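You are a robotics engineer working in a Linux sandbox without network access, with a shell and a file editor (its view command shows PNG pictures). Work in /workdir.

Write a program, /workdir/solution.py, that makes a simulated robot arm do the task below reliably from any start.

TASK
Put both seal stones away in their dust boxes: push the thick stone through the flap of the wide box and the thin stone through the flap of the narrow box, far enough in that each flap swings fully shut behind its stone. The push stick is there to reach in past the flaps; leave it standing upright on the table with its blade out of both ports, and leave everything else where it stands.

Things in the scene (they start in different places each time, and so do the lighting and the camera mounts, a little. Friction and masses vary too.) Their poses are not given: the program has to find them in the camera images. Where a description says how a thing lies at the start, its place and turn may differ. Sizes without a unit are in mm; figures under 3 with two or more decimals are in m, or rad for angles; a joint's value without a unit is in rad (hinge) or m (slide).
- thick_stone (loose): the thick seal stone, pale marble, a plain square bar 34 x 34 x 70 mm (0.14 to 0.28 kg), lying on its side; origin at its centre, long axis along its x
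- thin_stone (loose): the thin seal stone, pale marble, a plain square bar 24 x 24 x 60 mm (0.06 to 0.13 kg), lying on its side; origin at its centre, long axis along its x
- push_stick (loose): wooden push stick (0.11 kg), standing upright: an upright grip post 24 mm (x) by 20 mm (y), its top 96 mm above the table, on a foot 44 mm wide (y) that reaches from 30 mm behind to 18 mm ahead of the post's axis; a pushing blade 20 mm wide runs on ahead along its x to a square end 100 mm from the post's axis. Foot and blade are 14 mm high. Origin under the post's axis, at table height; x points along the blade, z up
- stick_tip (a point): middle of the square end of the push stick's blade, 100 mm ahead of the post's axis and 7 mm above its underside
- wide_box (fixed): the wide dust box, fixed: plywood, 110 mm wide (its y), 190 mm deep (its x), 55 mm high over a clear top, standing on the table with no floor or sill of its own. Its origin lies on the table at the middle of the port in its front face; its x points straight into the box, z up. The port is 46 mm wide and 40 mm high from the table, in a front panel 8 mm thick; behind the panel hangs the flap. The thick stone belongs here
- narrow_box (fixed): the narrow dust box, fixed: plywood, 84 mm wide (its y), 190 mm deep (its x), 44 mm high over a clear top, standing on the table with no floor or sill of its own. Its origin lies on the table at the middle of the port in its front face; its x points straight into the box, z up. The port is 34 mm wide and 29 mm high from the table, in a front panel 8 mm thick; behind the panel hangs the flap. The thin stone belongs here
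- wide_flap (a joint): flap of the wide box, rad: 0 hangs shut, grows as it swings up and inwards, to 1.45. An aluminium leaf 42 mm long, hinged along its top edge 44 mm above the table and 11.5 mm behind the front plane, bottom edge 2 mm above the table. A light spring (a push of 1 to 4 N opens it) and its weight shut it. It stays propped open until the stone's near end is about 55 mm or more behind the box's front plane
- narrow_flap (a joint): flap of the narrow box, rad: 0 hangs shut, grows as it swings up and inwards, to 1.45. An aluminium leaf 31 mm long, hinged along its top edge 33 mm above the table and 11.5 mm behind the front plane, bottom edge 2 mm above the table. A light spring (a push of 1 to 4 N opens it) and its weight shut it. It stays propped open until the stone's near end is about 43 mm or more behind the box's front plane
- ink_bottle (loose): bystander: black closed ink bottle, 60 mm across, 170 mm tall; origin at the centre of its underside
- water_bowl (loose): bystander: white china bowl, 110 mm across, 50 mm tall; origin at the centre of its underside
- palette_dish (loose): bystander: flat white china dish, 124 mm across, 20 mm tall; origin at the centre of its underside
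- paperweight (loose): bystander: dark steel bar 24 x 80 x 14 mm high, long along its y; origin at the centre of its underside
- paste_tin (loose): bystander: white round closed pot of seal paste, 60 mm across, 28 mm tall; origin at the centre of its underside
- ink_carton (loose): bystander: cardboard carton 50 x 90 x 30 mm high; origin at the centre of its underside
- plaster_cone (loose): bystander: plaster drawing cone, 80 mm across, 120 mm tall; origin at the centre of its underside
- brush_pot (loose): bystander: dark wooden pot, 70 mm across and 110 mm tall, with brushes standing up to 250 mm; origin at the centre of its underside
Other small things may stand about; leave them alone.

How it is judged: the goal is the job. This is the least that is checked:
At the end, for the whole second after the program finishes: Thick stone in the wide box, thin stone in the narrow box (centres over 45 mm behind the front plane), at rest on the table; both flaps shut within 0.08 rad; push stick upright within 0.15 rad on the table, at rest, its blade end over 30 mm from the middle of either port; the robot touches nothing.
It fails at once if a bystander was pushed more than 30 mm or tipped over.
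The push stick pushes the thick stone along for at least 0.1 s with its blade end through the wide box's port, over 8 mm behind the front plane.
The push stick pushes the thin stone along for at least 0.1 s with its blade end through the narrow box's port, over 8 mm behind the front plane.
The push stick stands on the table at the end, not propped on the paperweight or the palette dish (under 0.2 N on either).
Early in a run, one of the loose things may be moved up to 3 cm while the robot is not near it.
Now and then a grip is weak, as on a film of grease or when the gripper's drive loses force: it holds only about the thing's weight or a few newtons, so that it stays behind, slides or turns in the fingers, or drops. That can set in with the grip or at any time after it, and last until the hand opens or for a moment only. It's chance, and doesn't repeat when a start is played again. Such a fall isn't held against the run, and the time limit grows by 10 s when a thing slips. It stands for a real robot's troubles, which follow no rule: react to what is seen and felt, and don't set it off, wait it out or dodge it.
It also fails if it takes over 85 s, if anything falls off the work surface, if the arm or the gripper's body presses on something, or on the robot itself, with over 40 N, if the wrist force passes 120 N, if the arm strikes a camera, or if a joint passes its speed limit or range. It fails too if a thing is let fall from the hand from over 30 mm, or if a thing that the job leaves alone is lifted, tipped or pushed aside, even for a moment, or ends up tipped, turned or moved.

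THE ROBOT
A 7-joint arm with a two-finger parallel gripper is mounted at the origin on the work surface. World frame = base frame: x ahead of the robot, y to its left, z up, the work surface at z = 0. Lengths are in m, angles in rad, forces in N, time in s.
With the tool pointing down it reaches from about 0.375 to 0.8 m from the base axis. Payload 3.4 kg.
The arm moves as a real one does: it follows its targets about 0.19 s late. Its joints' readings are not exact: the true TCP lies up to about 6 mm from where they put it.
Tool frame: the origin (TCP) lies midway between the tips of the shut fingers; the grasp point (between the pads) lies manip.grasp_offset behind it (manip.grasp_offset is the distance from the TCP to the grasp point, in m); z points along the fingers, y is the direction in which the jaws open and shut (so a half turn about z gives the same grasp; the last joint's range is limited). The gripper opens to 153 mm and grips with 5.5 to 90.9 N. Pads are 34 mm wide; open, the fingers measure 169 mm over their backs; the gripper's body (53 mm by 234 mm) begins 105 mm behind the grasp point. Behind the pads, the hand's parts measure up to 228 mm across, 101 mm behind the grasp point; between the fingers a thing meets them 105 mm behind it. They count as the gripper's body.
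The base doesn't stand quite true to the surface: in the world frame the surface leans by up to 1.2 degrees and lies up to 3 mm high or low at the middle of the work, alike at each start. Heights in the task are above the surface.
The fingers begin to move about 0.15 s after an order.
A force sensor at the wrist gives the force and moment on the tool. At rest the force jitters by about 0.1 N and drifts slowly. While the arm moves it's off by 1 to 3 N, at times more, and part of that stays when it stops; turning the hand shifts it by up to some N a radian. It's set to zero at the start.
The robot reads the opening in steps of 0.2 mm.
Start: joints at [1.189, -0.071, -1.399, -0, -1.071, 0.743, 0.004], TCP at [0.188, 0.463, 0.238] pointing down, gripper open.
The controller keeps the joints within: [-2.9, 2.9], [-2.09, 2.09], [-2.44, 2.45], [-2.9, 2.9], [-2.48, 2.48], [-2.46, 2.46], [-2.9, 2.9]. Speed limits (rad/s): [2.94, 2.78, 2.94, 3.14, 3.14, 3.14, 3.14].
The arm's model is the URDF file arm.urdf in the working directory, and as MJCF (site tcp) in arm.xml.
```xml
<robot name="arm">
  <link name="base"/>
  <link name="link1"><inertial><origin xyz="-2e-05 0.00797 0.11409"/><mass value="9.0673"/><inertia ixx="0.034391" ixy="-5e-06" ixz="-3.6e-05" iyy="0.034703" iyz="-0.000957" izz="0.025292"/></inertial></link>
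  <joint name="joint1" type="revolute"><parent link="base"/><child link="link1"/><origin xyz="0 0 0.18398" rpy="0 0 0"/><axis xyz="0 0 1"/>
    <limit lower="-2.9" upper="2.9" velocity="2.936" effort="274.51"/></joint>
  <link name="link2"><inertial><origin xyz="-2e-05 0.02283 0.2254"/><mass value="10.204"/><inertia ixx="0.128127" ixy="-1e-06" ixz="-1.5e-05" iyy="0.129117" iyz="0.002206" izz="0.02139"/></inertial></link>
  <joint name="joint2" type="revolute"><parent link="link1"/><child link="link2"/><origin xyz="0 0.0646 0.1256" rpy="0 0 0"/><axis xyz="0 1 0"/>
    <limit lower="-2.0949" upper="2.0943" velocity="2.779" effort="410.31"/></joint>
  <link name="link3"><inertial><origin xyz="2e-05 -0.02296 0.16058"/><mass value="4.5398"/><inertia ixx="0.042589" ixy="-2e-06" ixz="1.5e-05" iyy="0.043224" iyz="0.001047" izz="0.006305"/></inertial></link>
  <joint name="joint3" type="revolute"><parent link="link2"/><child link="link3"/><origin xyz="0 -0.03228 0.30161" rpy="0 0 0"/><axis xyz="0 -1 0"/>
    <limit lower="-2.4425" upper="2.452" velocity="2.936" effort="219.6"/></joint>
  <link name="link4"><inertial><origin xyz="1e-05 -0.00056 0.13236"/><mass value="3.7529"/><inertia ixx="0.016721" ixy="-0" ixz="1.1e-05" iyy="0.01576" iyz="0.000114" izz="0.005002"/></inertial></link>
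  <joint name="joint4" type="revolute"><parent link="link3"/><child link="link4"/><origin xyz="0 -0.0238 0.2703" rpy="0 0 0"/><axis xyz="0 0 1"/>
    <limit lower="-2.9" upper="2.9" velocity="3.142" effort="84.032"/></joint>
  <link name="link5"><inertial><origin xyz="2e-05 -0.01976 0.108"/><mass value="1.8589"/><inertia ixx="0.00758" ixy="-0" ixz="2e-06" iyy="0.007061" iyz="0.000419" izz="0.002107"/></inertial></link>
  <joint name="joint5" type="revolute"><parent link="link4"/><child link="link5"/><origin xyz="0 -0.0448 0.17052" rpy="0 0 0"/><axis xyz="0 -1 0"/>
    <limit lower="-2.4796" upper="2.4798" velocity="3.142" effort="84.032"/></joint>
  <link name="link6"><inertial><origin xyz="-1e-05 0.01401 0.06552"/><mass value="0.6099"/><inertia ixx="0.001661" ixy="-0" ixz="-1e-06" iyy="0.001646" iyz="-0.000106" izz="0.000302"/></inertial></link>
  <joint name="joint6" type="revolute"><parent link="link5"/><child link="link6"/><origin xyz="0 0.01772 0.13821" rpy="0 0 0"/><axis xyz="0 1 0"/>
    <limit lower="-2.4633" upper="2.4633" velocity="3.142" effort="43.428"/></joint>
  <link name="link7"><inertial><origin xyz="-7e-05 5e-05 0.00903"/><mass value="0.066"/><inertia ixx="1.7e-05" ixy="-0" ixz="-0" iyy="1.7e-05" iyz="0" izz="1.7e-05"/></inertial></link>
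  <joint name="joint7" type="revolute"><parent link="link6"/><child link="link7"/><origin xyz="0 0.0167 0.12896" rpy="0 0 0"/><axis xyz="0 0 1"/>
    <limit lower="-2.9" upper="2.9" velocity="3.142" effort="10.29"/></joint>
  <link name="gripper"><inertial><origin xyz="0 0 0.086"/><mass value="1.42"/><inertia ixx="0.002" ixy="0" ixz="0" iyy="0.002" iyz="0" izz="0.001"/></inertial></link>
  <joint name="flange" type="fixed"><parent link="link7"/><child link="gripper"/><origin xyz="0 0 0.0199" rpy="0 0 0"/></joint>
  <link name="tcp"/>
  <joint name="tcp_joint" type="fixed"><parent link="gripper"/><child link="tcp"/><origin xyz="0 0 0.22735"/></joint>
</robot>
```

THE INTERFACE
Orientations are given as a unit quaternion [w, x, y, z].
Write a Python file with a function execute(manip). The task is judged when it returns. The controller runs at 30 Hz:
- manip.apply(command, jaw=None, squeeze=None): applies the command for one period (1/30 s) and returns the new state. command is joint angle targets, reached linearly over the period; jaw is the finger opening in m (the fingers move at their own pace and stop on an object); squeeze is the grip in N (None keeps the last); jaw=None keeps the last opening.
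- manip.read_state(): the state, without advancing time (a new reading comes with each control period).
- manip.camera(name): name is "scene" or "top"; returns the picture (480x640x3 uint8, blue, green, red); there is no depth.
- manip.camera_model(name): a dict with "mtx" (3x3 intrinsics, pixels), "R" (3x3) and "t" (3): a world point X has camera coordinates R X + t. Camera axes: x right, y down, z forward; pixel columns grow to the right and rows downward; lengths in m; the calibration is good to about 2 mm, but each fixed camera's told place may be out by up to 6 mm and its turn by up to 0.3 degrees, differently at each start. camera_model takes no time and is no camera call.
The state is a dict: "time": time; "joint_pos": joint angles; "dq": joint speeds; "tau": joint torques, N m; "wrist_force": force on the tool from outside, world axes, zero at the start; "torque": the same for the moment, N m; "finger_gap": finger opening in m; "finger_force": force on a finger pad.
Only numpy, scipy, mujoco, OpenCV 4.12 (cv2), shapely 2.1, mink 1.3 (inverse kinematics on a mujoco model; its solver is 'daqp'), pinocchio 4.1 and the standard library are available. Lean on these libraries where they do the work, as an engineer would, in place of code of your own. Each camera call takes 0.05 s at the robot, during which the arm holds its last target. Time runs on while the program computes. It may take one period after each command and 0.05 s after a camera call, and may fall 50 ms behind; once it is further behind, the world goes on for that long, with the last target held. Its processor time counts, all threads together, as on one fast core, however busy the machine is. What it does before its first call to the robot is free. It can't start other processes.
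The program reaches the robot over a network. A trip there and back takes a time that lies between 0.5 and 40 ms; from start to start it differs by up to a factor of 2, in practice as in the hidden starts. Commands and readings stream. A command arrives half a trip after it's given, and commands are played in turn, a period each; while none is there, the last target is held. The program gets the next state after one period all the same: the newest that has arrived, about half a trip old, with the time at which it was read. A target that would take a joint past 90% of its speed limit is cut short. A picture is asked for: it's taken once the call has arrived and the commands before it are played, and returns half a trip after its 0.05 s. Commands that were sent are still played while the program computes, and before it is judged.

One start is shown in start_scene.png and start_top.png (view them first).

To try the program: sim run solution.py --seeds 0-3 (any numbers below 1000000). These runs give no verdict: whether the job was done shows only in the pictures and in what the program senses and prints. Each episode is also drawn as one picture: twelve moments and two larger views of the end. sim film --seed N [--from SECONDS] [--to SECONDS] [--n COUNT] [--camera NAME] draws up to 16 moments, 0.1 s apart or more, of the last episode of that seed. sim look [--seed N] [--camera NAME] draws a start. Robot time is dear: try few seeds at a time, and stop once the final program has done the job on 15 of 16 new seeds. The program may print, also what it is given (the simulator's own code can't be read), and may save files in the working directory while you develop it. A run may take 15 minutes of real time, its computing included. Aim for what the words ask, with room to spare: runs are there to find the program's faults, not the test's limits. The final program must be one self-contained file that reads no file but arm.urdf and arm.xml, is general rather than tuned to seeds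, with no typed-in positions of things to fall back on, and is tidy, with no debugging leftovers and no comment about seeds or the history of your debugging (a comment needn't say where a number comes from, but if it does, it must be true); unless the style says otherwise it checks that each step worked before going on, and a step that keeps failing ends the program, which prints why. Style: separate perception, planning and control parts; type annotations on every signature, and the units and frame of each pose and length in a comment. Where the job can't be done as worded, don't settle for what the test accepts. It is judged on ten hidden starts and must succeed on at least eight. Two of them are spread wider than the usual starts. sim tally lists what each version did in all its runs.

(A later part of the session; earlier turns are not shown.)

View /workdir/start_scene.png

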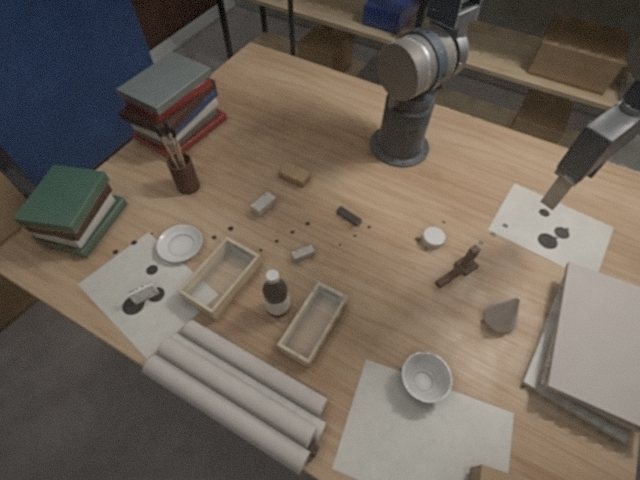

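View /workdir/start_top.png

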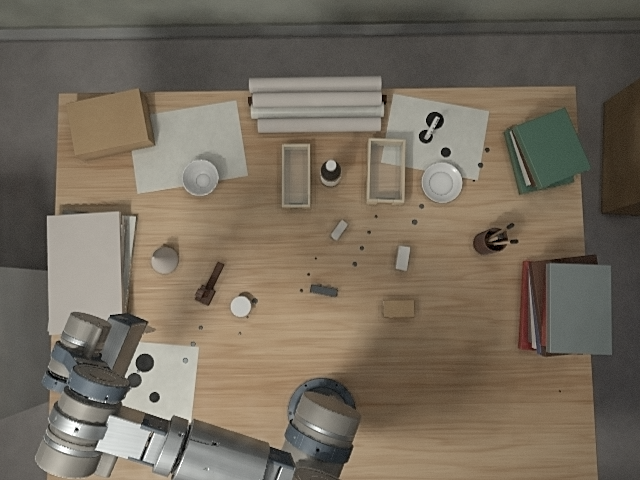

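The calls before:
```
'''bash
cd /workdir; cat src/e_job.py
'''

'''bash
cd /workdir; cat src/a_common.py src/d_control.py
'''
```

```text
# ======================================================================================
# The job
# ======================================================================================

class Job:
    """Looks, picks the next step from what it sees, does it, and looks again."""

    MAX_MISHAPS = 7
    MAX_STEPS = 22

    def __init__(self, manip: Any) -> None:
        self.eyes = Perception()
        self.eyes.cameras = {name: Camera(*(np.array(manip.camera_model(name)[key]) for key in ("mtx", "R", "t")))
                             for name in ("top", "scene")}
        self.manip, self.arm = manip, Arm(manip)
        self.home = self.arm.pose           # out of both cameras' way
        self.exact: dict[str, Pose] = {}    # poses as last measured with both cameras

    @property
    def planner(self) -> Planner:
        """A planner for the scene as last seen."""
        return Planner(self.eyes.poses, self.eyes.strays, self.arm.pose)

    def run(self) -> None:
        """Do the whole job, or raise JobError."""
        self.eyes.survey(*self.views())
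        self.exact = dict(self.eyes.poses)
        self.arm.calibration = Calibration(self.eyes.surface)
        mishaps: list[Mishap] = []
        upset = False
        for _ in range(self.MAX_STEPS):
            try:
                if upset:
                    self.recover(mishaps[-1])
                    upset = False
                elif self.next_step():
                    return
            except Mishap as mishap:
                print(f"{self.arm.state['time']:.1f} s: {mishap}")
                mishaps.append(mishap)
                upset = True
                if len(mishaps) > self.MAX_MISHAPS:
                    raise JobError(f"too many mishaps, the last: {mishap}") from mishap
        raise JobError("the steps keep missing their aim")

    def next_step(self) -> bool:
        """Do what the scene calls for next; True if nothing was left to do."""
        planner = self.planner
        pending = [pair for pair in PAIRS if not planner.is_inside(pair) or planner.blade_is_in(pair)]
        astray = [pair for pair in pending if not planner.is_ready(pair)]
        if astray and not any(planner.blade_is_in(pair) for pair in pending):
            self.line_up(astray)
        elif pending:
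            self.push_in([pair for pair in pending if pair not in astray])
        elif not planner.stick_is_clear():
            self.shift_thing(STICK, lambda: self.planner.parking(STICK))
        else:
            return True
        return False

    def recover(self, mishap: Mishap) -> None:
        """Set down whatever is in the hand, gently and close by, and see how everything now lies."""
        grip = self.arm.grip
        if isinstance(mishap, Dropped):
            self.eyes.poses[mishap.name] = mishap.pose
        elif grip:
            self.eyes.poses[grip.name] = grip.thing(self.arm.pose)
            level = self.planner.setting_down(grip)
            if level is not None:
                self.arm.move(level)
            else:
                goal = require(self.planner.parking(grip.name, grip), f"no room to put {grip.name} down").goal
                self.travel(raised(grip.hand(goal), 2 * HEADROOM))
            self.arm.touch_down(grip.height)
            self.arm.open(grip.width + 0.028)
            self.eyes.poses[grip.name] = grip.thing(self.arm.pose)
        self.look_at([*STONES, STICK], self.above(STICK), radius=0.08)

    # ---- looking

    def views(self) -> list[View]:
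        """Fresh views from the top and scene cameras; the noisier scene camera takes two pictures."""
        robot = robot_blocks(self.arm.actual(), self.arm.state["finger_gap"])
        return [self.eyes.view(name, np.mean([self.manip.camera(name) for _ in range(count)], 0, np.float32), robot)
                for name, count in (("top", 1), ("scene", 2))]

    def above(self, name: str, pose: HandPose | None = None) -> HandPose:
        """A hand pose (by default the present one) made upright and raised over a thing's top."""
        x, y, _, yaw, _ = self.arm.pose if pose is None else pose
        return np.array([x, y, SOLIDS[name][-1][1] + HEADROOM + 0.006, yaw, 0])

    def glance(self, names: Sequence[str], near: HandPose, cameras: Sequence[str], radius: float = 0.04) -> list[str]:
        """Step out of some cameras' view of things, near a hand pose, and update all that is in sight.

        Returns those of the things that were not found within `radius` m of their last poses.
        """
        vantage = self.planner.vantage(names, near, self.arm.gap, [self.eyes.cameras[name].eye for name in cameras])
        self.travel(self.home if vantage is None else vantage)
        self.arm.settle(0.006)
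        views = self.views()
        for name in self.eyes.poses:
            if name not in (*names, *BOXES):
                self.eyes.track(name, views, ignore=0.006)
        return [name for name in names if not self.eyes.track(name, views, radius)]

    def look_at(self, names: Sequence[str], near: HandPose, radius: float = 0.04) -> None:
        """Measure things with both cameras, searching further than `radius` m if need be."""
        if missing := self.glance(names, near, ("top", "scene"), radius):
            self.travel(self.home)
            self.arm.settle(0.006)
            views = self.views()
            lost = [name for name in missing if not self.eyes.track(name, views, 0.15)]
            if any(pair.stone in lost and self.planner.is_inside(pair) for pair in PAIRS):
                raise JobError("a stone that was pushed in can't be seen in its box")
            self.eyes.discover(lost, views)
        self.exact.update({name: self.eyes.poses[name] for name in names})

    # ---- moving things

    def travel(self, goal: HandPose) -> None:
        """Take the hand, with whatever it holds, to a pose by a free route."""
        grip = self.arm.grip
        if grip:    # a load is kept low and off other things, where a fall would do least harm
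            route = self.planner.obstacles(grip.name).route(self.arm.pose, goal, grip.load_points(),
                                                            HEADROOM, rise_cost=80)
        else:
            route = self.planner.obstacles().route(self.arm.pose, goal, hand_points(self.arm.gap), 0.045, rise_cost=4)
        self.arm.move(route, unwound(goal))

    def forecast_contact(self, goal: HandPose) -> tuple[Array, float, float]:
        """For a contact at `goal`: the height filter's row, its datum, and how far above `goal` it is due, m.

        The fingers feel the surface's height; a load, how that differs from where it was taken.
        """
        calibration, origin = self.arm.calibration, self.arm.gripped_at
        row, datum = calibration.basis(goal), 0.0
        if self.arm.grip:
            row, datum = row - calibration.basis(origin), origin[2]
        return row, datum, datum + row @ calibration.height.mean - calibration.to_base(goal)[2]

    def land(self, goal: HandPose) -> float:
        """Bring the fingers or their load down on the surface at `goal`, and learn its height there.

        Returns how far above `goal` the contact was, m, by the calibration as updated.
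        """
        calibration = self.arm.calibration
        row, datum, expected = self.forecast_contact(goal)
        margin = 0.004 + 2.2 * calibration.height.doubt(row)
        self.travel(raised(goal, expected + margin))
        contact = self.arm.touch_down(goal[2] + expected - margin - 0.010)
        if contact is None:
            raise Mishap("the surface was not felt where it should be")
        calibration.height.update(row, contact[2] - datum, 0.001 if self.arm.grip else 0.0006)
        return calibration.to_table(contact)[2] - goal[2]

    def approach(self, grip: Grip) -> None:
        """Come right up to a thing and check that it is where it was; if not, measure it anew."""
        name, known = grip.name, self.exact[grip.name]
        over = self.above(name, grip.hand(self.eyes.poses[name]))
        self.arm.set_jaw(grip.opening)
        missing = self.glance([name], over, ("scene",))
        change = relative(self.eyes.poses[name], known)
        if missing or np.hypot(*change[:2]) > 0.004 or abs(wrap(change[2], np.pi)) > 0.12:
            self.look_at([name], over)
        else:
            self.eyes.poses[name] = known

    def pick(self, grip: Grip) -> None:
        """Grip a thing where it stands, feeling for the surface first if that is near and ill known."""
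        goal, calibration = grip.hand(self.eyes.poses[grip.name]), self.arm.calibration
        self.arm.set_jaw(grip.opening)
        if grip.height < 3.5 * calibration.height.doubt(calibration.basis(goal)):
            too_high = self.land(raised(goal, -grip.height))
            self.arm.move(raised(goal, max(too_high, 0)))
        else:
            self.travel(goal)
        self.arm.settle(0.003)
        self.arm.close(grip)

    def put_down(self, transfer: Transfer) -> HandPose:
        """Stand the held thing at its goal and let go; returns where the hand did so, base frame."""
        self.land(transfer.grip.hand(transfer.goal))
        hand = self.arm.measured()
        self.arm.open(transfer.grip.opening)
        self.eyes.poses[transfer.grip.name] = transfer.goal
        return hand

    def shift_thing(self, name: str, plan: Callable[[], Transfer | None]) -> None:
        """Move a thing as `plan` says, see where it ended up, and learn from that."""
        self.approach(require(plan(), f"no way to move {name}").grip)
        transfer, before = plan(), self.eyes.poses[name]
        if transfer is None:
            raise Mishap(f"the plan for {name} no longer fits the scene")
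        self.pick(transfer.grip)
        hands = [self.arm.gripped_at, self.put_down(transfer)]
        self.look_at([name], self.above(name))
        self.arm.calibration.learn_from_move(hands, [before, self.eyes.poses[name]])

    # ---- lining the stones up

    def staging(self, pair: Pair, without: Sequence[str] = ()) -> Transfer | None:
        """Plan to lay a stone before its port, as close as the calibration so far makes safe."""
        rough = self.planner.staging(pair, 0.010, without)
        if rough is None:
            return None
        calibration, here = self.arm.calibration, self.eyes.poses[pair.stone]
        doubt = calibration.slide.doubt(calibration.along(rough.goal, rough.goal[2]) - calibration.along(here, here[2]))
        return self.planner.staging(pair, 0.005 + 2.2 * doubt, without)

    def line_up(self, pairs: Sequence[Pair]) -> None:
        """Lay one of the stones before its port, or move away what is in the way of that."""
        options: list[tuple[float, Pair, str | None]] = []
        for pair in pairs:
            if transfer := self.planner.staging(pair, 0.015):
                trip = np.linalg.norm(self.eyes.poses[pair.stone][:2] - self.arm.pose[:2])
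                options.append((transfer.cost + 4 * trip, pair, None))
        if not options or min(option[0] for option in options) > MOVE_COST:
            for pair in pairs:
                others = [STICK, *(other.stone for other in pairs if other != pair)]
                for blockers in [*([name] for name in others), others]:
                    if transfer := self.planner.staging(pair, 0.015, blockers):
                        options.append((transfer.cost + MOVE_COST * len(blockers), pair, blockers[0]))
        _, pair, blocker = min(require(options, "no way to lay a stone before its port"), key=lambda option: option[0])
        if blocker:
            self.shift_thing(blocker, lambda: self.planner.parking(blocker))
        else:
            self.shift_thing(pair.stone, lambda: self.staging(pair))

    # ---- pushing

    def push_in(self, pairs: Sequence[Pair]) -> None:
        """Take the stick, push the stones past their flaps, then stand it aside and look at the result."""
        grip = self.planner.push_grip(pairs)
        if grip:
            self.approach(grip)
            if not all(self.planner.is_lined_up(pair) for pair in pairs):
                return
            grip = self.planner.push_grip(pairs)
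        if grip is None:
            require(all(self.planner.lane_is_free(pair) for pair in pairs), "no room for the stick before a port")
            self.shift_thing(STICK, lambda: self.planner.parking(STICK))
            return
        stick = self.eyes.poses[STICK]
        entered = [pair for pair in pairs if self.planner.blade_is_in(pair)]
        self.pick(grip)
        for pair in sorted(pairs, key=lambda pair: np.linalg.norm(self.eyes.poses[pair.box][:2] - stick[:2])):
            self.push(pair, grip, pair in entered)
        self.eyes.poses[STICK] = grip.thing(self.arm.pose)
        self.put_down(require(self.planner.parking(STICK, grip), "no room to put the stick down"))
        self.look_at([*STONES, STICK], self.above(STICK))

    def push(self, pair: Pair, grip: Grip, entered: bool) -> None:
        """Push one stone in, draw the blade out again, and check the stone through the clear top."""
        box = self.eyes.poses[pair.box]
        depths = self.planner.push_depths(pair)
        path = self.planner.push_path(pair, grip, depths)
        if path is None:
            raise Mishap(f"no room for the stick before {pair.box}")

        def progress() -> int:
            return int(np.linalg.norm(path[:, :2] - self.arm.pose[:2], axis=1).argmin())

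        if not entered and path[0, 4] != 0:     # a tipped stick can't feel for the surface
            row, _, expected = self.forecast_contact(np.r_[path[-1, :2], grip.height, path[-1, 3:]])
            path = raised(path, expected + min(self.arm.calibration.height.doubt(row), 0.002))
            self.travel(path[0])
            self.arm.settle()
        elif not entered:
            too_high = self.land(raised(path[0], -BLADE_FLOAT))
            if abs(too_high) > 0.006:
                raise Mishap("the stick has shifted in the fingers")
            path = raised(path, too_high)
        start = progress()
        self.arm.move(path[start])
        # Slow where the stone's nose passes the jambs, and at the end; m/s.
        speeds = np.interp(np.minimum(np.abs(depths + pair.length - 0.002), depths[-1] - depths),
                           (0.005, 0.015), (0.022, 0.060))
        clock = np.r_[0, np.cumsum(np.diff(depths) / speeds[1:])]
        try:
            if not self.planner.is_inside(pair):
                self.arm.follow(resample(path, clock, np.arange(clock[start], clock[-1] + PERIOD, PERIOD)))
                self.arm.settle(0.001)
        finally:
            reached = max(depths[progress()], self.planner.stone_in_box(pair)[0])
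            self.eyes.poses[pair.stone] = compose(box, (reached + pair.length / 2, 0, 0))
        way_out = path[np.searchsorted(depths, -0.028):progress() + 1][::-1]
        self.arm.follow(timed(way_out, 0.2, 0.8))
        self.arm.settle(0.006)
        if self.eyes.track(pair.stone, self.views()) and not self.planner.is_inside(pair):
            raise Mishap(f"{pair.stone} is not past its flap")


def require(value: Any, complaint: str) -> Any:
    """The value, or JobError if there is none."""
    if not value:
        raise JobError(complaint)
    return value


def execute(manip: Any) -> None:
    """Entry point."""
    cv2.setNumThreads(1)
    job = Job(manip)
    try:
        job.run()
    except JobError as error:
        print(f"Stopped: {error}")
        return
    for pair in PAIRS:
        print(f"Done: {pair.stone} is {1000 * job.planner.stone_in_box(pair)[0]:.0f} mm into {pair.box}, "
              f"whose flap shuts from {1000 * pair.shut_depth:.0f} mm")
```

```text
"""Put two seal stones away in their dust boxes with a push stick.

Each stone is laid in line with its port by hand, then pushed past the flap with the stick.
The file has five parts: shared geometry, perception, planning, control and the job itself.

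Units: m, rad, N and s throughout.  Frames:
  base   the robot's base frame, as the joint readings give it.
  table  the base frame as the cameras see it, with z measured from the work surface.  It differs
         from the base frame by some mm, which `Calibration` learns by touch and sight.
  own    a thing's own frame, as in the task description but always with z = 0 on the surface.
  hand   origin at the TCP, z up along the fingers, y along the jaws' travel.
"""
from __future__ import annotations

import itertools
from collections.abc import Callable, Iterable, Iterator, Sequence
from dataclasses import dataclass, replace
from functools import cache
from typing import Any

import cv2
import mink
import mujoco
import numpy as np
import shapely
from scipy import fft
from scipy.optimize import least_squares
from scipy.spatial.transform import Rotation

Array = np.ndarray
Pose = np.ndarray      # [x m, y m, yaw rad] of a thing standing on the surface, table frame
HandPose = np.ndarray  # [x m, y m, z m, yaw rad, pitch rad] of the hand; table frame unless said
Shape = shapely.Geometry


class JobError(Exception):
    """A step can't be done, or keeps failing."""


class Mishap(Exception):
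    """A step went wrong in a way that another try may mend."""


class Slipping(Mishap):
    """The grip has gone weak, so the thing may have slid or turned in the fingers."""


class Dropped(Mishap):
    """A thing has left the fingers, at about `pose`."""

    def __init__(self, name: str, pose: Pose) -> None:
        super().__init__(f"{name} slipped out of the fingers")
        self.name, self.pose = name, pose


# ======================================================================================
# Shared geometry
# ======================================================================================

def rect(length: float, width: float) -> Shape:
    """Rectangle about the origin, m along x and y."""
    return shapely.box(-length / 2, -width / 2, length / 2, width / 2)


def disc(diameter: float) -> Shape:
    """Disc about the origin, m."""
    return shapely.Point(0, 0).buffer(diameter / 2, quad_segs=6)


def wrap(angle: Any, period: float = 2 * np.pi) -> Any:
    """The equivalent angle nearest to zero, rad."""
    return (angle + period / 2) % period - period / 2


def turn(yaw: float) -> Array:
    """Plane rotation by yaw, rad."""
    return np.array([[np.cos(yaw), -np.sin(yaw)], [np.sin(yaw), np.cos(yaw)]])


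def place_points(points: Array, pose: Pose) -> Array:
    """Points (..., 2 or 3), m, from a thing's own frame to the table frame."""
    out = np.array(points, float)
    out[..., :2] = out[..., :2] @ turn(pose[2]).T + pose[:2]
    return out


def place_shape(shape: Shape, pose: Pose) -> Shape:
    """An outline, m, from a thing's own frame to the table frame."""
    return shapely.transform(shape, lambda xy: place_points(xy, pose))


def compose(pose: Pose, local: Sequence[float]) -> Pose:
    """Table pose of `local`, [x m, y m, yaw rad] in the own frame of `pose`."""
    return np.r_[pose[:2] + turn(pose[2]) @ np.asarray(local[:2]), wrap(pose[2] + local[2])]


def relative(pose: Pose, frame: Pose) -> Array:
    """`pose` as [x m, y m, yaw rad] in the own frame of `frame`."""
    return np.r_[turn(-frame[2]) @ (pose[:2] - frame[:2]), wrap(pose[2] - frame[2])]


def hand_rotation(pose: HandPose) -> Array:
    """Rotation matrices (..., 3, 3) of hand poses; a positive pitch dips the hand's x axis."""
    return Rotation.from_euler("ZY", pose[..., 3:5]).as_matrix()


def lean_rotation(slope: Array) -> Array:
    """Rotation that lays the level plane on a surface with the given x and y slopes."""
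    return Rotation.from_rotvec([slope[1], -slope[0], 0]).as_matrix()


MIDDLE = np.array([0.5, 0.0])   # m, base frame: the point about which the surface's lean is reckoned


@dataclass(frozen=True)
class Pair:
    """A stone and its box; lengths in m."""
    stone: str
    box: str
    length: float       # of the stone
    side: float         # of the stone's square section
    box_width: float
    box_height: float
    port_width: float
    port_height: float
    shut_depth: float   # the flap falls once the stone's near end is this far behind the front


PAIRS = (Pair("thick_stone", "wide_box", 0.070, 0.034, 0.110, 0.055, 0.046, 0.040, 0.055),
         Pair("thin_stone", "narrow_box", 0.060, 0.024, 0.084, 0.044, 0.034, 0.029, 0.043))
PAIR_OF = {name: pair for pair in PAIRS for name in (pair.stone, pair.box)}
STONES = tuple(pair.stone for pair in PAIRS)
BOXES = tuple(pair.box for pair in PAIRS)
STICK = "push_stick"
WORKPIECES = (*BOXES, *STONES, STICK)

# Lengths in m; outlines in each thing's own frame.
BOX_DEPTH, BOX_WALL = 0.190, 0.008
BLADE_REACH, BLADE_LENGTH, BLADE_HEIGHT, POST_HEIGHT = 0.100, 0.082, 0.014, 0.096
STICK_SOLE = shapely.box(-0.030, -0.022, 0.018, 0.022) | shapely.box(0, -0.010, BLADE_REACH, 0.010)
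STICK_POST = rect(0.024, 0.020)


def box_outline(pair: Pair) -> Shape:
    """Outline of a dust box, m, own frame."""
    return shapely.box(0, -pair.box_width / 2, BOX_DEPTH, pair.box_width / 2)


# Every thing as prisms that enclose it: (outline in its own frame, top height), m; footprint first.
SOLIDS: dict[str, list[tuple[Shape, float]]] = {
    **{p.stone: [(rect(p.length, p.side), p.side)] for p in PAIRS},
    **{p.box: [(box_outline(p), p.box_height)] for p in PAIRS},
    STICK: [(STICK_SOLE, BLADE_HEIGHT), (STICK_POST, POST_HEIGHT)],
    "ink_bottle": [(disc(0.060), 0.145), (disc(0.036), 0.170)],
    "water_bowl": [(disc(0.110), 0.050)],
    "palette_dish": [(disc(0.124), 0.020)],
    "paperweight": [(rect(0.024, 0.080), 0.014)],
    "paste_tin": [(disc(0.060), 0.028)],
    "ink_carton": [(rect(0.050, 0.090), 0.030)],
    "plaster_cone": [(disc(0.080 - 0.020 * i), 0.030 * (i + 1)) for i in range(4)],
    "brush_pot": [(disc(0.070), 0.110), (disc(0.104), 0.250)],
}

# The hand, m, hand frame.
PAD_WIDTH, FINGER_THICKNESS, MAX_GAP = 0.034, 0.008, 0.153
BODY_HALF_X, BODY_HALF_Y, BODY_BOTTOM, BODY_TOP = 0.0265, 0.117, 0.112, 0.210


def footprint(name: str, pose: Pose) -> Shape:
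    """Where a thing covers the surface, m, table frame."""
    return place_shape(SOLIDS[name][0][0], pose)


def outline_pieces(shape: Shape, step: float) -> tuple[Array, Array, Array]:
    """An outline cut in pieces of at most `step` m: starts, ends (m) and outward normals."""
    rings = [np.array(ring.coords) for ring in shapely.get_rings(shapely.orient_polygons(shape).segmentize(step))]
    start, end = np.vstack([ring[:-1] for ring in rings]), np.vstack([ring[1:] for ring in rings])
    along = (end - start) / np.linalg.norm(end - start, axis=1, keepdims=True)
    return start, end, np.c_[along[:, 1], -along[:, 0]]


def at_height(xy: Array, z: Any) -> Array:
    """Plane points (..., 2) lifted to height z, m."""
    return np.concatenate([xy, np.broadcast_to(z, xy.shape[:-1])[..., None]], axis=-1)


@dataclass(frozen=True)
class Block:
    """A cuboid that may hide things from a camera; m, table frame."""
    centre: Array
    axes: Array
    half: Array

    def hides(self, points: Array, eye: Array) -> Array:
        """Whether it cuts the line from each point (..., 3) to the eye; m, table frame."""
        start = (eye - self.centre) @ self.axes
        ray = (points - eye) @ self.axes + 1e-12
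        near, far = (-self.half - start) / ray, (self.half - start) / ray
        enter, leave = np.minimum(near, far).max(-1), np.maximum(near, far).min(-1)
        return (enter < leave) & (enter < 1) & (leave > 0)


def hidden(blocks: Iterable[Block], points: Array, eye: Array) -> Array:
    """Whether any block hides each point (..., 3) from the eye; m, table frame."""
    out = np.zeros(points.shape[:-1], bool)
    for block in blocks:
        out |= block.hides(points, eye)
    return out


def robot_blocks(pose: HandPose, gap: float) -> list[Block]:
    """Fingers, body, wrist and arm, a little oversize, at a finger opening of `gap` m; sizes in m."""
    axes = hand_rotation(pose)
    finger_y = (gap + FINGER_THICKNESS) / 2
    parts = [((0, side * finger_y, BODY_BOTTOM / 2), (PAD_WIDTH / 2, FINGER_THICKNESS / 2, BODY_BOTTOM / 2))
             for side in (-1, 1)]
    parts += [((0, 0, (BODY_TOP + BODY_BOTTOM) / 2), (BODY_HALF_X, BODY_HALF_Y, (BODY_TOP - BODY_BOTTOM) / 2)),
              ((0, 0, 0.270), (0.030, 0.030, 0.060))]
    blocks = [Block(pose[:3] + axes @ centre, axes, np.add(half, 0.009)) for centre, half in parts]
    outward = Rotation.from_euler("z", np.arctan2(pose[1], pose[0])).as_matrix()
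    wrist = pose[:3] + axes @ (0, 0, 0.376)
    return blocks + [Block(wrist + outward @ (0, -0.030, 0), outward, np.array([0.055, 0.085, 0.045])),
                     Block(wrist + outward @ (-0.055, 0.008, 0.110), outward, np.array([0.075, 0.092, 0.065])),
                     Block(np.r_[wrist[:2] * 0.4, 0.64], outward, np.array([np.hypot(*wrist[:2]) * 0.4, 0.075, 0.14]))]


# ======================================================================================
# Control
# ======================================================================================

PERIOD = 1 / 30             # s
SQUEEZE = 35.0              # N
WEAK_SQUEEZE = 0.6 * SQUEEZE
JOINT_SPEED = 2.45          # rad/s
TWIST_SPEED, TWIST_ACCELERATION = 2.3, 10.0     # rad/s and rad/s^2, last joint
TOUCH_SPEED = 0.012         # m/s; the arm is stiff, so contact is sought slowly
TOUCH_FORCE = 3.0           # N, upwards, that counts as standing on something
BUMP_FORCE = 16.0           # N, change of wrist force that counts as a collision


class LinearFilter:
    """Kalman estimate of a few constants from linear measurements."""

    def __init__(self, mean: Array, spread: Sequence[float]) -> None:
        self.mean, self.covariance = np.array(mean, float), np.diag(np.square(spread))

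    def doubt(self, row: Array) -> float:
        """Standard deviation of row @ constants."""
        return float(np.sqrt(row @ self.covariance @ row))

    def agrees(self, row: Array, value: float, noise: float) -> bool:
        """Whether a measurement of row @ constants is believable."""
        return abs(value - row @ self.mean) < 3.5 * np.hypot(self.doubt(row), noise)

    def update(self, row: Array, value: float, noise: float) -> None:
        """Take in a measurement of row @ constants, if it is believable."""
        if self.agrees(row, value, noise):
            gain = self.covariance @ row / (self.doubt(row) ** 2 + noise ** 2)
            self.mean += gain * (value - row @ self.mean)
            self.covariance -= np.outer(gain, row @ self.covariance)


class Calibration:
    """The shift from the table frame to the base frame, m, as a linear function of the place."""

    def __init__(self, surface: Array) -> None:
        self.height = LinearFilter(surface, (0.004, 0.013, 0.008))
        self.slide = LinearFilter(np.zeros(6), (0.0045, 0.007, 0.007) * 2)
        self.skew = LinearFilter(np.zeros(1), (0.012,))     # of the hand's yaw, rad

    @staticmethod
    def basis(pose: Array) -> Array:
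        """Terms of a linear function at a pose's x and y, m."""
        return np.r_[1.0, pose[:2] - MIDDLE]

    def along(self, pose: Array, yaw: float) -> Array:
        """The row of `slide` that gives the shift at a pose in the direction yaw, rad."""
        return np.kron((np.cos(yaw), np.sin(yaw)), self.basis(pose))

    def to_base(self, pose: HandPose) -> HandPose:
        """A hand pose from the table frame to the base frame."""
        shift = np.vstack([self.slide.mean.reshape(2, 3), self.height.mean]) @ self.basis(pose)
        return pose + np.r_[shift, self.skew.mean, 0]

    def to_table(self, pose: HandPose) -> HandPose:
        """A hand pose from the base frame to the table frame."""
        guess = pose
        for _ in range(4):
            guess = guess + pose - self.to_base(guess)
        return guess

    def learn_from_move(self, hands: Sequence[HandPose], seen: Sequence[Pose]) -> None:
        """Use a move of a thing: the hand (base frame) and the thing (table frame), before and after.

        The jaws square and centre the thing across them, and along the pads it keeps its place in the hand.
        """
        apart = [relative(hand[[0, 1, 3]], np.r_[thing[:2], hand[3]]) for hand, thing in zip(hands, seen)]
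        rows = [self.along(hand, hand[3]) for hand in hands]
        across = (self.along(hands[1], hands[1][3] + np.pi / 2), apart[1][1], 0.0006)
        lengthwise = (rows[1] - rows[0], apart[1][0] - apart[0][0], 0.0012)
        skew = wrap(hands[1][3] - seen[1][2], np.pi / 2)
        if abs(skew) < 0.07:
            self.skew.update(np.ones(1), skew, 0.010)
            self.slide.update(*across)
            self.slide.update(*lengthwise)


def timed(path: Array, speed: float, acceleration: float) -> Array:
    """Hand poses, one a period, along a path (n, 5) with least jerk; limits in m/s and m/s^2."""
    steps = np.diff(path, axis=0)
    lengths = np.linalg.norm(steps[:, :3], axis=1) + 0.4 * np.abs(steps[:, 4])
    twists = np.abs(np.diff(path[:, 3] - np.arctan2(path[:, 1], path[:, 0])))      # of the last joint, rad
    shares = np.hypot(lengths, 0.25 * twists) + 1e-9
    shares /= shares.sum()
    length, twist = (lengths / shares).max(), (twists / shares).max()
    duration = max(1.875 * length / speed, np.sqrt(5.8 * length / acceleration),
                   1.875 * twist / TWIST_SPEED, np.sqrt(5.8 * twist / TWIST_ACCELERATION), PERIOD)
    clock = np.linspace(0, 1, int(np.ceil(duration / PERIOD)) + 1)[1:]
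    return resample(path, np.r_[0, np.cumsum(shares)], clock ** 3 * (10 - 15 * clock + 6 * clock ** 2))


def resample(path: Array, knots: Array, wanted: Array) -> Array:
    """A path (n, 5) given at rising knots, interpolated at other ones."""
    return np.column_stack([np.interp(wanted, knots, column) for column in path.T])


class Arm:
    """Moves the hand along poses in the table frame, watching the wrist force and the grip."""

    TOOL_IN_HAND = np.diag([-1.0, 1.0, -1.0])

    def __init__(self, manip: Any) -> None:
        model = mujoco.MjModel.from_xml_path("arm.xml")
        self._target, self._reading = mink.Configuration(model), mink.Configuration(model)
        self._tool_task = mink.FrameTask("tcp", "site", position_cost=1.0, orientation_cost=0.5)
        self._posture_task = mink.PostureTask(model, cost=1e-3)
        self._limits = [mink.ConfigurationLimit(model, min_distance_from_limits=0.015)]
        self.manip = manip
        self.state: dict[str, Any] = manip.read_state()
        self._target.update(self.state["joint_pos"])
        self._posture_task.set_target(self.state["joint_pos"])
        self.calibration = Calibration(np.zeros(3))
        self._slope = np.zeros(2)                   # of the surface to which the hand is held square
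        self._ordered = self.measured()             # last target, base frame
        self._jaw = MAX_GAP                         # m
        self._weak_periods = 0                      # of the present grip
        self.grip: Grip | None = None
        self.gripped_at = self._ordered             # where the last grip closed, base frame

    @property
    def pose(self) -> HandPose:
        """The last target, table frame."""
        return self.calibration.to_table(self._ordered)

    @property
    def gap(self) -> float:
        """The finger opening, m, now or soon: whichever is wider."""
        return round(max(self._jaw, self.state["finger_gap"]), 3)

    def measured(self) -> HandPose:
        """The hand's pose by the joint readings, base frame."""
        self._reading.update(self.state["joint_pos"])
        tool = self._reading.get_transform_frame_to_world("tcp", "site")
        axes = lean_rotation(self._slope).T @ tool.rotation().as_matrix() @ self.TOOL_IN_HAND
        return unwound(np.r_[tool.translation(), Rotation.from_matrix(axes).as_euler("ZYX")[:2]])

    def actual(self) -> HandPose:
        """The hand's pose by the joint readings, table frame."""
        return self.calibration.to_table(self.measured())

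    def _step(self, pose: HandPose) -> None:
        """Order a pose for one period, or for more if a joint would be too fast."""
        self._ordered = self.calibration.to_base(pose)
        if self.grip is None and pose[2] > 0.03:
            self._slope += np.clip(self.calibration.height.mean[1:] - self._slope, -0.001, 0.001)
        axes = lean_rotation(self._slope) @ hand_rotation(pose) @ self.TOOL_IN_HAND
        self._tool_task.set_target(
            mink.SE3.from_rotation_and_translation(mink.SO3.from_matrix(axes), self._ordered[:3]))
        before = self._target.q.copy()
        for _ in range(2):
            speeds = mink.solve_ik(self._target, [self._tool_task, self._posture_task], 1.0, "daqp",
                                   damping=1e-5, limits=self._limits)
            self._target.integrate_inplace(speeds, 1.0)
        periods = 1 + int(np.abs(self._target.q - before).max() / (JOINT_SPEED * PERIOD))
        for command in np.linspace(before, self._target.q, periods + 1)[1:]:
            self.state = self.manip.apply(command, jaw=self._jaw, squeeze=SQUEEZE)

    def _check_load(self) -> None:
        """Stop and raise Mishap if the fingers have lost their load or, once a grip, their force."""
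        grip, force = self.grip, self.state["finger_force"]
        if grip is None:
            return
        if self.state["finger_gap"] < grip.width - 0.005:
            self.grip, where = None, grip.thing(self.actual())
            self.settle()
            raise Dropped(grip.name, where)
        self._weak_periods += force < WEAK_SQUEEZE
        if force < WEAK_SQUEEZE and self._weak_periods == 3:
            self.settle(0.004)
            raise Slipping(f"the grip on {grip.name} fell to {force:.0f} N")

    def follow(self, poses: Array) -> None:
        """Play poses (n, 5), one a period.  On a collision, back off and raise Mishap."""
        calm = self.state["wrist_force"]
        for index, pose in enumerate(poses):
            self._step(pose)
            self._check_load()
            force = np.linalg.norm(self.state["wrist_force"] - calm)
            if force > BUMP_FORCE:
                for earlier in poses[max(0, index - 12):index + 1:3][::-1]:
                    self._step(earlier)
                self.settle()
                raise Mishap(f"the hand met {force:.0f} N of resistance")

    def move(self, *paths: Array) -> None:
        """Go through poses (5,) or along paths (n, 5) in turn, rounding the corners slightly."""
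        speed, acceleration = (0.45, 0.9) if self.grip else (0.75, 1.6)
        here, legs = self.pose, []
        for path in map(np.atleast_2d, paths):
            legs += [leg for leg in (np.array([here, path[0]]), path) if np.ptp(leg, axis=0).max() > 1e-5]
            here = path[-1]
        poses = self.pose[None]
        for leg in legs:
            offsets = timed(leg, speed, acceleration) - leg[0]
            shared = min(4, len(offsets) // 3, len(poses) // 3)
            poses = np.pad(poses, ((0, len(offsets) - shared), (0, 0)), mode="edge")
            poses[-len(offsets):] += offsets
        self.follow(poses[1:])

    def settle(self, tolerance: float = 0.002) -> None:
        """Hold the target until the hand is within `tolerance` m of it, or for 0.8 s."""
        for _ in range(24):
            if np.linalg.norm((self.measured() - self._ordered) * (1, 1, 1, 0.1, 0.1)) < tolerance:
                break
            self._step(self.pose)

    def touch_down(self, lowest: float) -> HandPose | None:
        """Sink until something bears up, at most to a TCP height of `lowest` m.

        Returns the pose of the contact, base frame, and rests there; None if there was none.
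        """
        self.settle(0.003)
        pose, forces = self.pose, [self.state["wrist_force"][2]]
        while pose[2] > lowest:
            pose = raised(pose, -TOUCH_SPEED * PERIOD)
            self._step(pose)
            self._check_load()
            forces.append(self.state["wrist_force"][2])
            if forces[-1] - np.median(forces[:-1]) > TOUCH_FORCE:
                contact = self.measured()
                eased = raised(pose, contact[2] - self._ordered[2] + 0.0008)
                for _ in range(6):
                    self._step(eased)
                return contact
        return None

    def set_jaw(self, opening: float) -> None:
        """Let the fingers move to `opening` m during the next motion."""
        self._jaw = opening

    def _squeeze(self) -> float:
        """Shut the fingers until they stop; returns their gap, m."""
        self._jaw, gaps = 0.0, []
        while len(gaps) < 9 or (np.ptp(gaps[-3:]) > 0.0003 and len(gaps) < 45):
            self._step(self.pose)
            gaps.append(self.state["finger_gap"])
        return gaps[-1]

    def close(self, grip: Grip) -> None:
        """Grip a thing, and check its width and the force on it."""
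        gap = self._squeeze()
        if 0.0008 < gap - grip.width < 0.008:       # caught askew: easing off lets it fall square
            self.open(grip.width + 0.016)
            gap = self._squeeze()
        force = self.state["finger_force"]
        if abs(gap - grip.width) > 0.002 or force < WEAK_SQUEEZE:
            self.open(grip.opening)
            raise Mishap(f"bad grip on {grip.name}: {1000 * gap:.0f} mm wide, {force:.0f} N")
        self.grip, self.gripped_at, self._weak_periods = grip, self.measured(), 0

    def open(self, opening: float) -> None:
        """Open the fingers to `opening` m and wait for them."""
        self._jaw, self.grip = opening, None
        for _ in range(30):
            self._step(self.pose)
            if self.state["finger_gap"] > opening - 0.012:
                break
```

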